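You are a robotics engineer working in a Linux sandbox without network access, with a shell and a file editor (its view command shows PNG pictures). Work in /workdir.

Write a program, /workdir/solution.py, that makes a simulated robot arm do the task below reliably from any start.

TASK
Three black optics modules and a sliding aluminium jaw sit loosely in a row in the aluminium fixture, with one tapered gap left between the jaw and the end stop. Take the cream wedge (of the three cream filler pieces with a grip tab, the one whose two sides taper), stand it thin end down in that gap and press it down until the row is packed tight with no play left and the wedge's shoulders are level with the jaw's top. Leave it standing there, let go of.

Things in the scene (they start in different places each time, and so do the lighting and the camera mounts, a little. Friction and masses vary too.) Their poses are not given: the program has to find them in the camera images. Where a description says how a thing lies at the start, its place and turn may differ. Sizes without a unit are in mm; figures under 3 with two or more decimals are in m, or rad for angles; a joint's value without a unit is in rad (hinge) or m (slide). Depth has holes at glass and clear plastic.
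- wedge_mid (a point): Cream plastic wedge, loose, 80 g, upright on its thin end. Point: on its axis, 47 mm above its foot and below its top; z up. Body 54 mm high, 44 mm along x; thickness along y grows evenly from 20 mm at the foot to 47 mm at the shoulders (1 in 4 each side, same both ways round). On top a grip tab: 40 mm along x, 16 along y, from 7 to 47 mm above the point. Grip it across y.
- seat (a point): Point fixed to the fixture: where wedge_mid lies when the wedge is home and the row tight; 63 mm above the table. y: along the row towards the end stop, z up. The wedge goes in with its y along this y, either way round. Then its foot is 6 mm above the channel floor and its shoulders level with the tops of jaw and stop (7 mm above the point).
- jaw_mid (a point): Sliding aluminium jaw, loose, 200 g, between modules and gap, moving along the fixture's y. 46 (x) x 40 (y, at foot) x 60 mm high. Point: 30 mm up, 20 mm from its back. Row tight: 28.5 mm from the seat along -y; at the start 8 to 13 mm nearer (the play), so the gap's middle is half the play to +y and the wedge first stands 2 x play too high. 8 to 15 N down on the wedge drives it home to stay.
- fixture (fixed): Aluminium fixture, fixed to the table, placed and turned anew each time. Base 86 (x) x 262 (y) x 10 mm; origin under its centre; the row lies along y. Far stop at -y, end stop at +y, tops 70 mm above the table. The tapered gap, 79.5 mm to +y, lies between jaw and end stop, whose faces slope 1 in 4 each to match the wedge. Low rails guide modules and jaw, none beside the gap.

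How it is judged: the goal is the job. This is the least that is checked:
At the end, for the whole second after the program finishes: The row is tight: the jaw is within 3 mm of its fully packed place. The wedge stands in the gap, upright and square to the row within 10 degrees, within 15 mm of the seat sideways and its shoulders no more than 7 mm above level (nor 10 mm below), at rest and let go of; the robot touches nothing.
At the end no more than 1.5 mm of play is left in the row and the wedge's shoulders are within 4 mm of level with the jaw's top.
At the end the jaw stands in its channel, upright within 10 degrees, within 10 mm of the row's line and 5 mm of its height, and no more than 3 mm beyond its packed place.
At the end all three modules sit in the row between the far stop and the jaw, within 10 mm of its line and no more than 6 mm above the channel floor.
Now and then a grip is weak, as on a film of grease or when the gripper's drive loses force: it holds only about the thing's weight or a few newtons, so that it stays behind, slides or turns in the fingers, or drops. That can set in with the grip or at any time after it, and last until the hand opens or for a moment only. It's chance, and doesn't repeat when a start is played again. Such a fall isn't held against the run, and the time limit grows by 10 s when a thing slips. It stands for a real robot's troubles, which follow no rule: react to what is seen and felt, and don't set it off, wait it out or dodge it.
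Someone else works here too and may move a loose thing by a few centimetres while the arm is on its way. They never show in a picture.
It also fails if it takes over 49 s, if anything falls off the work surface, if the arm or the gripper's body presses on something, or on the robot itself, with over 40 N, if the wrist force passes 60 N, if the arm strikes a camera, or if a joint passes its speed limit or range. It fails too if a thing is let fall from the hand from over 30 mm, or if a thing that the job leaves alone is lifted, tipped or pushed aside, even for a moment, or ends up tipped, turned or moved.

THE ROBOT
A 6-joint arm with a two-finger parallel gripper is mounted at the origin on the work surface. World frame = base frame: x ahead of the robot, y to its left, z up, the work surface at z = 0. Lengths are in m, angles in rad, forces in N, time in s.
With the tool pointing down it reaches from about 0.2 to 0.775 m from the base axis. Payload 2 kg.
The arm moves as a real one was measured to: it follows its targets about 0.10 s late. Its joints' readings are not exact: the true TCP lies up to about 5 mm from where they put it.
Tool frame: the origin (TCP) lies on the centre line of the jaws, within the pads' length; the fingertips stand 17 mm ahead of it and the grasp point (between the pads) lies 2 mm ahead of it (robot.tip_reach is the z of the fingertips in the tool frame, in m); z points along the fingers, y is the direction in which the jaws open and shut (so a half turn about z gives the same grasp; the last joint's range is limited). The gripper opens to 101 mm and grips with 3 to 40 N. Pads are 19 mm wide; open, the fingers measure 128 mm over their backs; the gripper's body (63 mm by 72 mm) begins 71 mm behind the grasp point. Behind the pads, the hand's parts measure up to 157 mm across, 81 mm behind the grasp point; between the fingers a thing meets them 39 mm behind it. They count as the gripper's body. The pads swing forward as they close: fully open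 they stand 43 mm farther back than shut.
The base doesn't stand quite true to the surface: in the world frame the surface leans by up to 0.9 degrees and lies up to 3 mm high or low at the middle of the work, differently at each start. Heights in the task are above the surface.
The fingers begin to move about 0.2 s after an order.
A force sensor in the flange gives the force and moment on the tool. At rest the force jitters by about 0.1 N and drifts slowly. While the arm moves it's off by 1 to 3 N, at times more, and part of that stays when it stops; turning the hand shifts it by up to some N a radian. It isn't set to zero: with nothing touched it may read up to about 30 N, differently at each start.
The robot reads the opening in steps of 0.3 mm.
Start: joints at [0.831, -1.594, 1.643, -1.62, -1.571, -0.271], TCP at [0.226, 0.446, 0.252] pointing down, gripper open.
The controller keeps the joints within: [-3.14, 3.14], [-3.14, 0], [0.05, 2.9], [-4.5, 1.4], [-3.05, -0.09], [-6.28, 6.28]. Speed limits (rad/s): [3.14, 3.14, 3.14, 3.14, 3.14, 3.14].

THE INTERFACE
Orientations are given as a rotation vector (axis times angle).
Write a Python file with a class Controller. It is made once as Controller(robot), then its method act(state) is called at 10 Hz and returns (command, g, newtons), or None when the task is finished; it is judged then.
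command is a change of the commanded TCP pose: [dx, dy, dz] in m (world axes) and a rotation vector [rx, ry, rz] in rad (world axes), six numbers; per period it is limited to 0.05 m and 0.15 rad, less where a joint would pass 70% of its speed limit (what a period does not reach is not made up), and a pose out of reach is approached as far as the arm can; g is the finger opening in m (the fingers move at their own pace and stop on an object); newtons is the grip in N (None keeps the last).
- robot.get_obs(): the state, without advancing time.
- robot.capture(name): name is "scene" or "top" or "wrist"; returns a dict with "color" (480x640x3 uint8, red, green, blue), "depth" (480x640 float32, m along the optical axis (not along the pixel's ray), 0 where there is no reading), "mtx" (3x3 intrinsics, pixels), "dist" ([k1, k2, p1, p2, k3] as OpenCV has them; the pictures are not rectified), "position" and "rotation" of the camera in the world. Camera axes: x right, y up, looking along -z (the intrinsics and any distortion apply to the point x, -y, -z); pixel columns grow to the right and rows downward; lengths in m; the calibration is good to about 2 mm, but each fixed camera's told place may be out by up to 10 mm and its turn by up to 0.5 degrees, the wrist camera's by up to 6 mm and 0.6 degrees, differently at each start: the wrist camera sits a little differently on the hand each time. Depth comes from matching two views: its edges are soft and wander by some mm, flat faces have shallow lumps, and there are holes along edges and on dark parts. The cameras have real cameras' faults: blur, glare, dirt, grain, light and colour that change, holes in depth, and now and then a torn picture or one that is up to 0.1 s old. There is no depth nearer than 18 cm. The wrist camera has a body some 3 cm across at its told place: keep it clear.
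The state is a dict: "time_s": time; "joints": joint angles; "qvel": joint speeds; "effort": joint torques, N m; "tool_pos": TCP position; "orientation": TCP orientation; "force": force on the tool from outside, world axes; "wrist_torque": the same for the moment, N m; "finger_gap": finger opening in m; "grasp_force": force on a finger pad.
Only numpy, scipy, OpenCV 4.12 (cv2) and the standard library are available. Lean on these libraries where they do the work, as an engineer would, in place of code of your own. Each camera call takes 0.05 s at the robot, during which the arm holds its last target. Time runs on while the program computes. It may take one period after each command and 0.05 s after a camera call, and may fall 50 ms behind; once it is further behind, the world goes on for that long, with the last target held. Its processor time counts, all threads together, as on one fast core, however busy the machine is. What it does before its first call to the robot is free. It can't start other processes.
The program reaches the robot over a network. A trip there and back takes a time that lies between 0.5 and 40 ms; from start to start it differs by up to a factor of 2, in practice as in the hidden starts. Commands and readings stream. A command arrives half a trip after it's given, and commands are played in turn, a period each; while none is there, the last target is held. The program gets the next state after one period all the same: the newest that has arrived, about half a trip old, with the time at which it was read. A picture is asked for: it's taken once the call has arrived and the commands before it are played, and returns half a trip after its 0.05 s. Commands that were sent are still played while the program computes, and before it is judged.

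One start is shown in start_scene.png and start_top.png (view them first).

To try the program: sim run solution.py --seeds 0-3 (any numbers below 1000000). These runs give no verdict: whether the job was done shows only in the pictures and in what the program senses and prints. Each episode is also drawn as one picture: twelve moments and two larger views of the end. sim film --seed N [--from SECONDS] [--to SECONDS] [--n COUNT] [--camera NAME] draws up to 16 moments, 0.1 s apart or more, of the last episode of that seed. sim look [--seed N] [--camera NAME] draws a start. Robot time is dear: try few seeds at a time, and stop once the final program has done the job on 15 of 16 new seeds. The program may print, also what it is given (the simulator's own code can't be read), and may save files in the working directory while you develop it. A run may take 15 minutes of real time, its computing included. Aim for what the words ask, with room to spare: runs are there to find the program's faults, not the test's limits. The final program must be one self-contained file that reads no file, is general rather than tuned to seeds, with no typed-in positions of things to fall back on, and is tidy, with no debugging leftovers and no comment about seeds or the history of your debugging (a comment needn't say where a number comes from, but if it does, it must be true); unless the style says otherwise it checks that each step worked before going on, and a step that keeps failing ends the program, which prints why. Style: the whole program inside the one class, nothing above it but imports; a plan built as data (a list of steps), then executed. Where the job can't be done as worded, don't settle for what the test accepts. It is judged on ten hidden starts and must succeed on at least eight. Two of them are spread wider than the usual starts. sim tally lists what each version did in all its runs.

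View /workdir/start_scene.png

View /workdir/start_top.png

```bash
cd /workdir; ls -la; sim --help; sim run --help; sim look --help; sim film --help; nproc; python3 -c "import cv2,scipy,numpy;print(cv2.__version__,scipy.__version__,numpy.__version__)"; python3 -c "import matplotlib"
```

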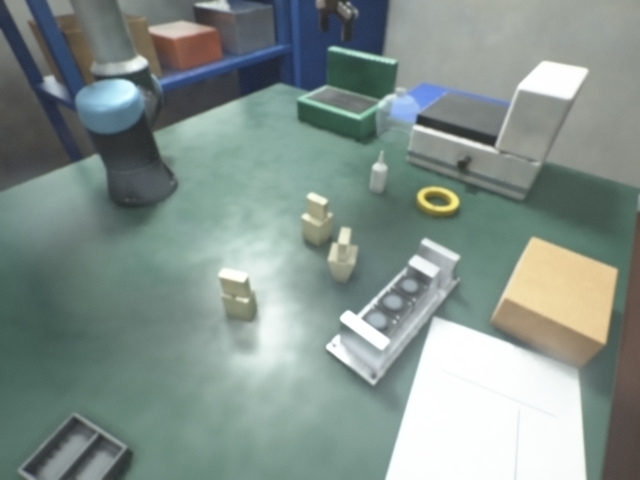

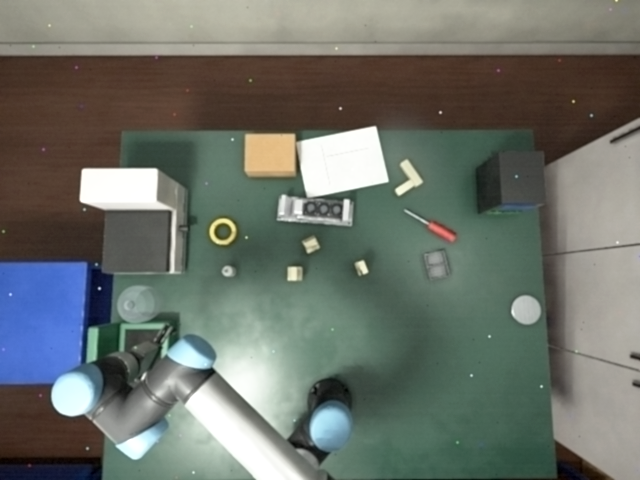

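```text
total 660
drwxr-xr-x  3 agent agent   4096 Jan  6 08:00 .
drwxr-xr-x 23 root  root    4096 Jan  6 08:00 ..
drwxr-xr-x  2 agent agent   4096 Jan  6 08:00 pics
-rw-r--r--  1 agent agent 343797 Jan  1  1970 start_scene.png
-rw-r--r--  1 agent agent 317129 Jan  1  1970 start_top.png
usage: sim [-h] {run,look,film,tally} ...

positional arguments:
  {run,look,film,tally}

options:
  -h, --help            show this help message and exit
usage: sim run [-h] [--seeds SEEDS] [--film] program

positional arguments:
  program

options:
  -h, --help     show this help message and exit
  --seeds SEEDS
  --film
usage: sim look [-h] [--seed SEED] [--camera CAMERA]

options:
  -h, --help       show this help message and exit
  --seed SEED
  --camera CAMERA
usage: sim film [-h] [--seed SEED] [--from START] [--to STOP] [--n N]
                [--camera CAMERA]

options:
  -h, --help       show this help message and exit
  --seed SEED
  --from START
  --to STOP
  --n N
  --camera CAMERA
4
4.12.0 1.16.1 2.3.5
Traceback (most recent call last):
  File "<string>", line 1, in <module>
    import matplotlib
ModuleNotFoundError: No module named 'matplotlib'
```

```bash
cd /workdir; for s in 1 2 3 4 5 6; do sim look --seed $s --camera top; sim look --seed $s --camera scene; done; sim look --seed 1 --camera wrist; ls pics; sim tally
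```

```text
picture: /workdir/pics/look_1.png
picture: /workdir/pics/look_2.png
picture: /workdir/pics/look_3.png
picture: /workdir/pics/look_4.png
picture: /workdir/pics/look_5.png
picture: /workdir/pics/look_6.png
picture: /workdir/pics/look_7.png
picture: /workdir/pics/look_8.png
picture: /workdir/pics/look_9.png
picture: /workdir/pics/look_10.png
picture: /workdir/pics/look_11.png
picture: /workdir/pics/look_12.png
picture: /workdir/pics/look_13.png
look_1.png
look_10.png
look_11.png
look_12.png
look_13.png
look_2.png
look_3.png
look_4.png
look_5.png
look_6.png
look_7.png
look_8.png
look_9.png
no runs yet
```

```bash
cd /workdir; python3 -c "
import cv2,numpy as np
I=[cv2.imread(f'pics/look_{i}.png') for i in range(1,14)]
print([i.shape for i in I])
cv2.imwrite('m1.png',np.vstack([np.hstack(I[0:6:2]),np.hstack(I[6:12:2])]))
cv2.imwrite('m2.png',np.vstack([np.hstack(I[1:6:2]),np.hstack(I[7:12:2])]))
"
```

View /workdir/m1.png

View /workdir/m2.png

View /workdir/pics/look_13.png

```text
[(480, 640, 3), (480, 640, 3), (480, 640, 3), (480, 640, 3), (480, 640, 3), (480, 640, 3), (480, 640, 3), (480, 640, 3), (480, 640, 3), (480, 640, 3), (480, 640, 3), (480, 640, 3), (480, 640, 3)]
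```

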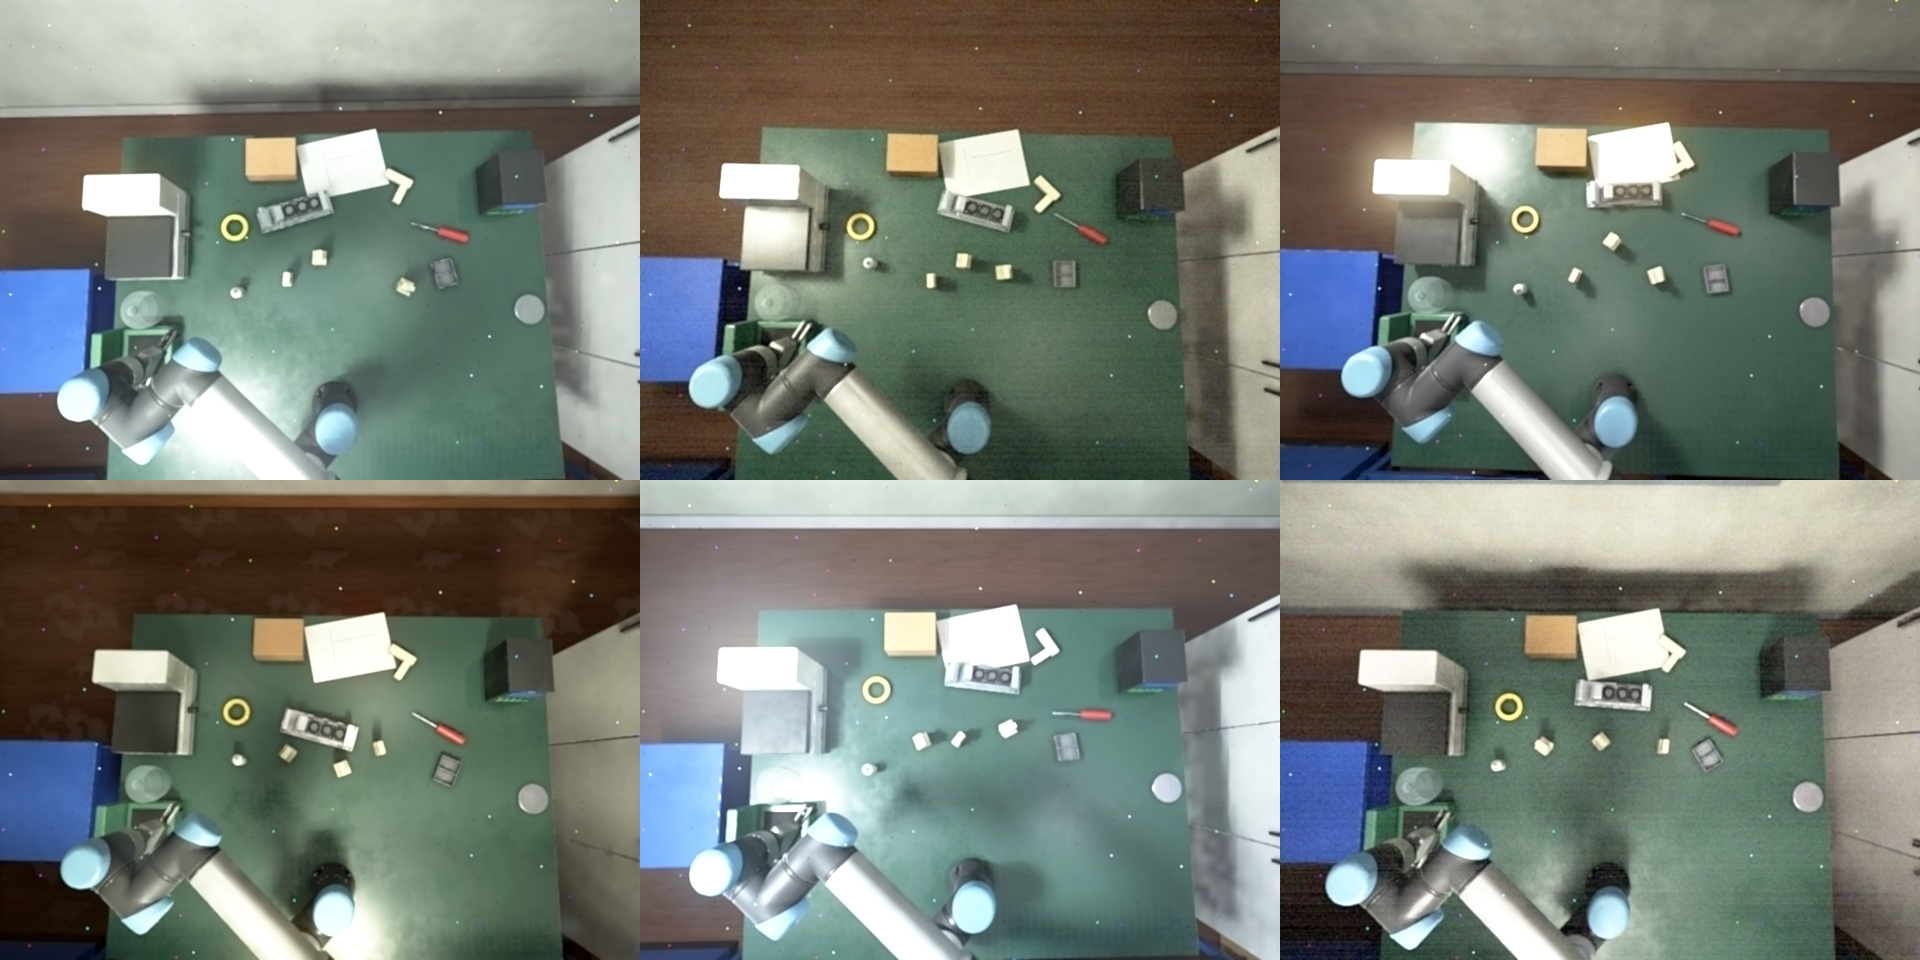

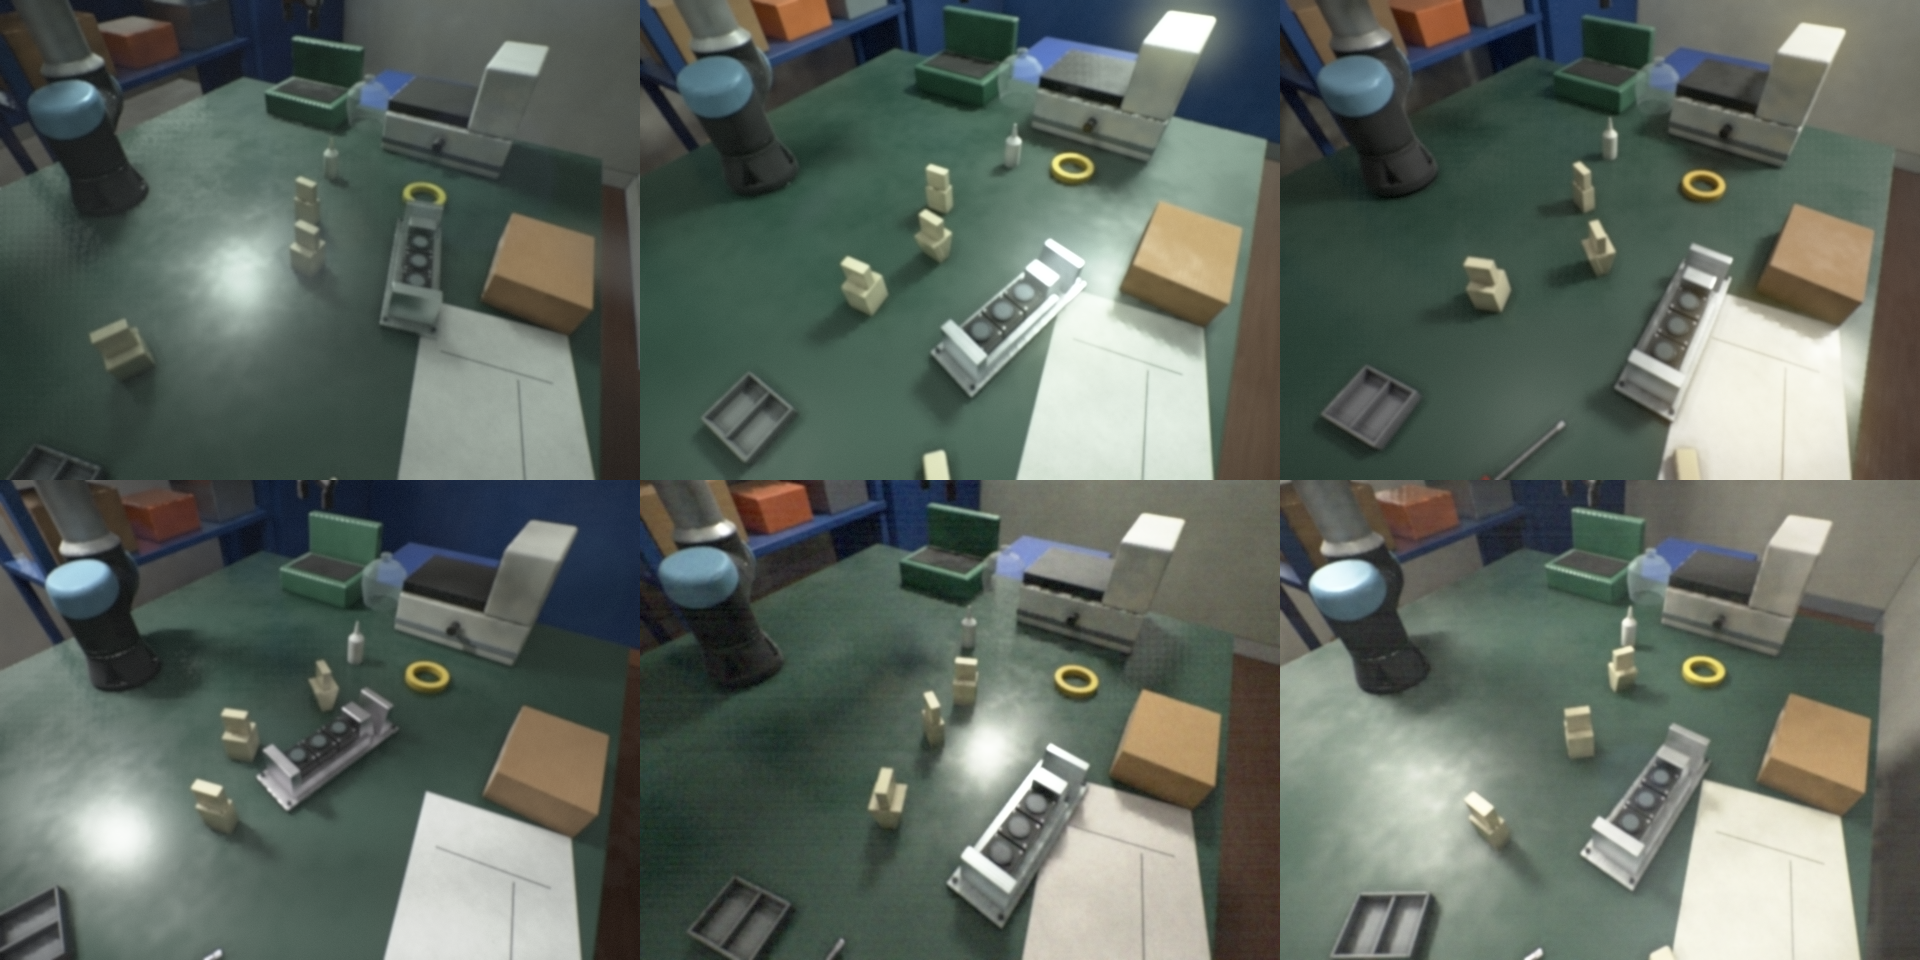

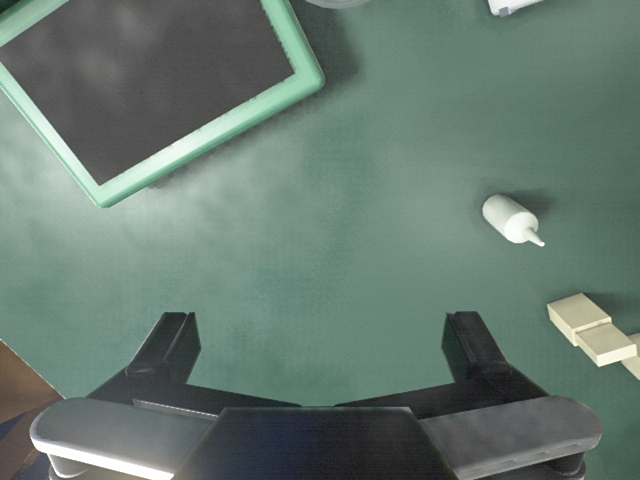

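```bash
cd /workdir; mkdir -p data; cat > probe.py <<'E'
import numpy as np, pickle, time, os
from scipy.spatial.transform import Rotation as R
class Controller:
    def __init__(s, robot):
        s.r=robot; s.g=s.run(); s.d=[]
        print([a for a in dir(robot) if not a.startswith('_')], robot.tip_reach)
    def snap(s,n):
        c=s.r.capture(n); s.d.append((n,c,s.r.get_obs())); return c
    def go(s,p,rot):
        while True:
            dp=np.array(p)-s.p; dr=(rot*s.R.inv()).as_rotvec()
            k=max(np.linalg.norm(dp)/0.03,np.linalg.norm(dr)/0.12,1)
            s.p=s.p+dp/k; s.R=R.from_rotvec(dr/k)*s.R
            yield np.r_[dp/k,dr/k],0.1,20
            if k==1: break
        for i in range(6): yield np.zeros(6),0.1,20
    def run(s):
        st=s.st; print(st)
        s.p=np.array(st['tool_pos']); s.R=R.from_rotvec(st['orientation'])
        print(s.R.as_matrix())
        for n in ['top','scene','wrist','top','scene']:
            c=s.snap(n); print(n,c['position'],np.array(c['rotation']).round(3).tolist(),np.array(c['mtx']).round(1).tolist(),c['dist'])
        c=s.d[2][1]; print('cam in tool',s.R.inv().apply(c['position']-s.p))
        R0=s.R
        for p,yaw in [((0.42,0.05,0.28),0),((0.42,0.0,0.28),-1.1),((0.48,0.05,0.2),-1.1),((0.35,0.0,0.2),-1.1)]:
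            yield from s.go(p,R.from_rotvec([0,0,yaw])*R0)
            print(s.st['time_s'],s.st['tool_pos'],s.st['force'],s.st['joints'])
            s.snap('wrist')
        pickle.dump(s.d,open('data/p%d.pkl'%len(os.listdir('data')),'wb'))
    def act(s,st):
        s.st=st
        return next(s.g,None)
E
sim run probe.py --seeds 1
```

```text
seed 1: ran (7.57 s)
  peaks (forces smoothed over 0.04 s; joint_speed as a share of its limit): {'wrist_N': 2.53, 'joint_speed': 0.34}
  printed:
    ['IKError', 'capture', 'get_obs', 'tip_reach'] 0.017
    {'time_s': 0.0, 'joints': array([ 0.8307  , -1.5939  ,  1.6434  , -1.6203  , -1.5708  , -0.271296]), 'qvel': array([ 5.90093393e-05,  2.38423683e-04, -5.31964967e-04, -4.84599342e-04,
            1.71653254e-03,  5.05765406e-04]), 'effort': array([-3.31323022e-01, -2.09599912e+01, -2.25483862e+01, -2.42916384e+00,
           -1.26220768e-02,  5.15697611e-03]), 'tool_pos': array([0.22589543, 0.44605443, 0.25199387]), 'orientation': array([2.67664251e+00, 1.64474115e+00, 7.13850181e-06]), 'force': array([ 0.61281573, -4.53709613, -1.97637306]), 'wrist_torque': array([-0.03784632,  0.02560919, -0.05645173]), 'grasp_force': 0.0, 'finger_gap': 0.10077599999999999}
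    [[ 4.51816369e-01  8.92110962e-01  5.18936696e-06]
     [ 8.92110962e-01 -4.51816369e-01  2.35248806e-07]
     [ 2.55450898e-06  4.52320189e-06 -1.00000000e+00]]
    top [0.40530976 0.04380039 1.22258804] [0.084, -0.078, -1.589] [[349.7, 0.0, 320.8], [0.0, 349.5, 244.4], [0.0, 0.0, 1.0]] [0. 0. 0. 0. 0.]
    scene [ 0.73489359 -0.31715845  0.45490211] [0.796, 0.218, 0.496] [[348.2, 0.0, 324.2], [0.0, 348.2, 243.7], [0.0, 0.0, 1.0]] [0. 0. 0. 0. 0.]
    wrist [0.26971876 0.5319282  0.40848036] [-0.427, 0.102, -0.462] [[387.4, 0.0, 329.2], [0.0, 386.8, 243.2], [0.0, 0.0, 1.0]] [-0.05678  0.06827 -0.00022  0.00083 -0.02181]
    top [0.40530976 0.04380039 1.22258804] [0.084, -0.078, -1.589] [[349.7, 0.0, 320.8], [0.0, 349.5, 244.4], [0.0, 0.0, 1.0]] [0. 0. 0. 0. 0.]
    scene [ 0.73489359 -0.31715845  0.45490211] [0.796, 0.218, 0.496] [[348.2, 0.0, 324.2], [0.0, 348.2, 243.7], [0.0, 0.0, 1.0]] [0. 0. 0. 0. 0.]
    cam in tool [ 0.09640943  0.0002968  -0.15648625]
    2.3583 [0.42000234 0.04999626 0.27999991] [ 0.7445369  -4.22533212 -1.6679154 ] [-0.20388  -1.785132  1.738632 -1.5243   -1.5708   -1.305876]
    4.0167 [4.20000387e-01 4.98967242e-07 2.79999641e-01] [-2.52090285 -4.21047956 -2.31229965] [-0.32472  -1.792596  1.744344 -1.522548 -1.5708   -0.326724]
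    5.0667 [0.48000143 0.05000121 0.19999996] [-2.98808191 -4.97630569 -1.63051149] [-0.177564 -1.622364  1.804332 -1.752768 -1.5708   -0.179568]
    6.2167 [3.50000182e-01 1.15545747e-06 1.99999820e-01] [-2.80856505 -4.63121395 -1.96776725] [-0.39288  -1.974324  2.069796 -1.666272 -1.5708   -0.394884]
seed 1 drawn, picture: /workdir/pics/film_1_1.png
1 run
```

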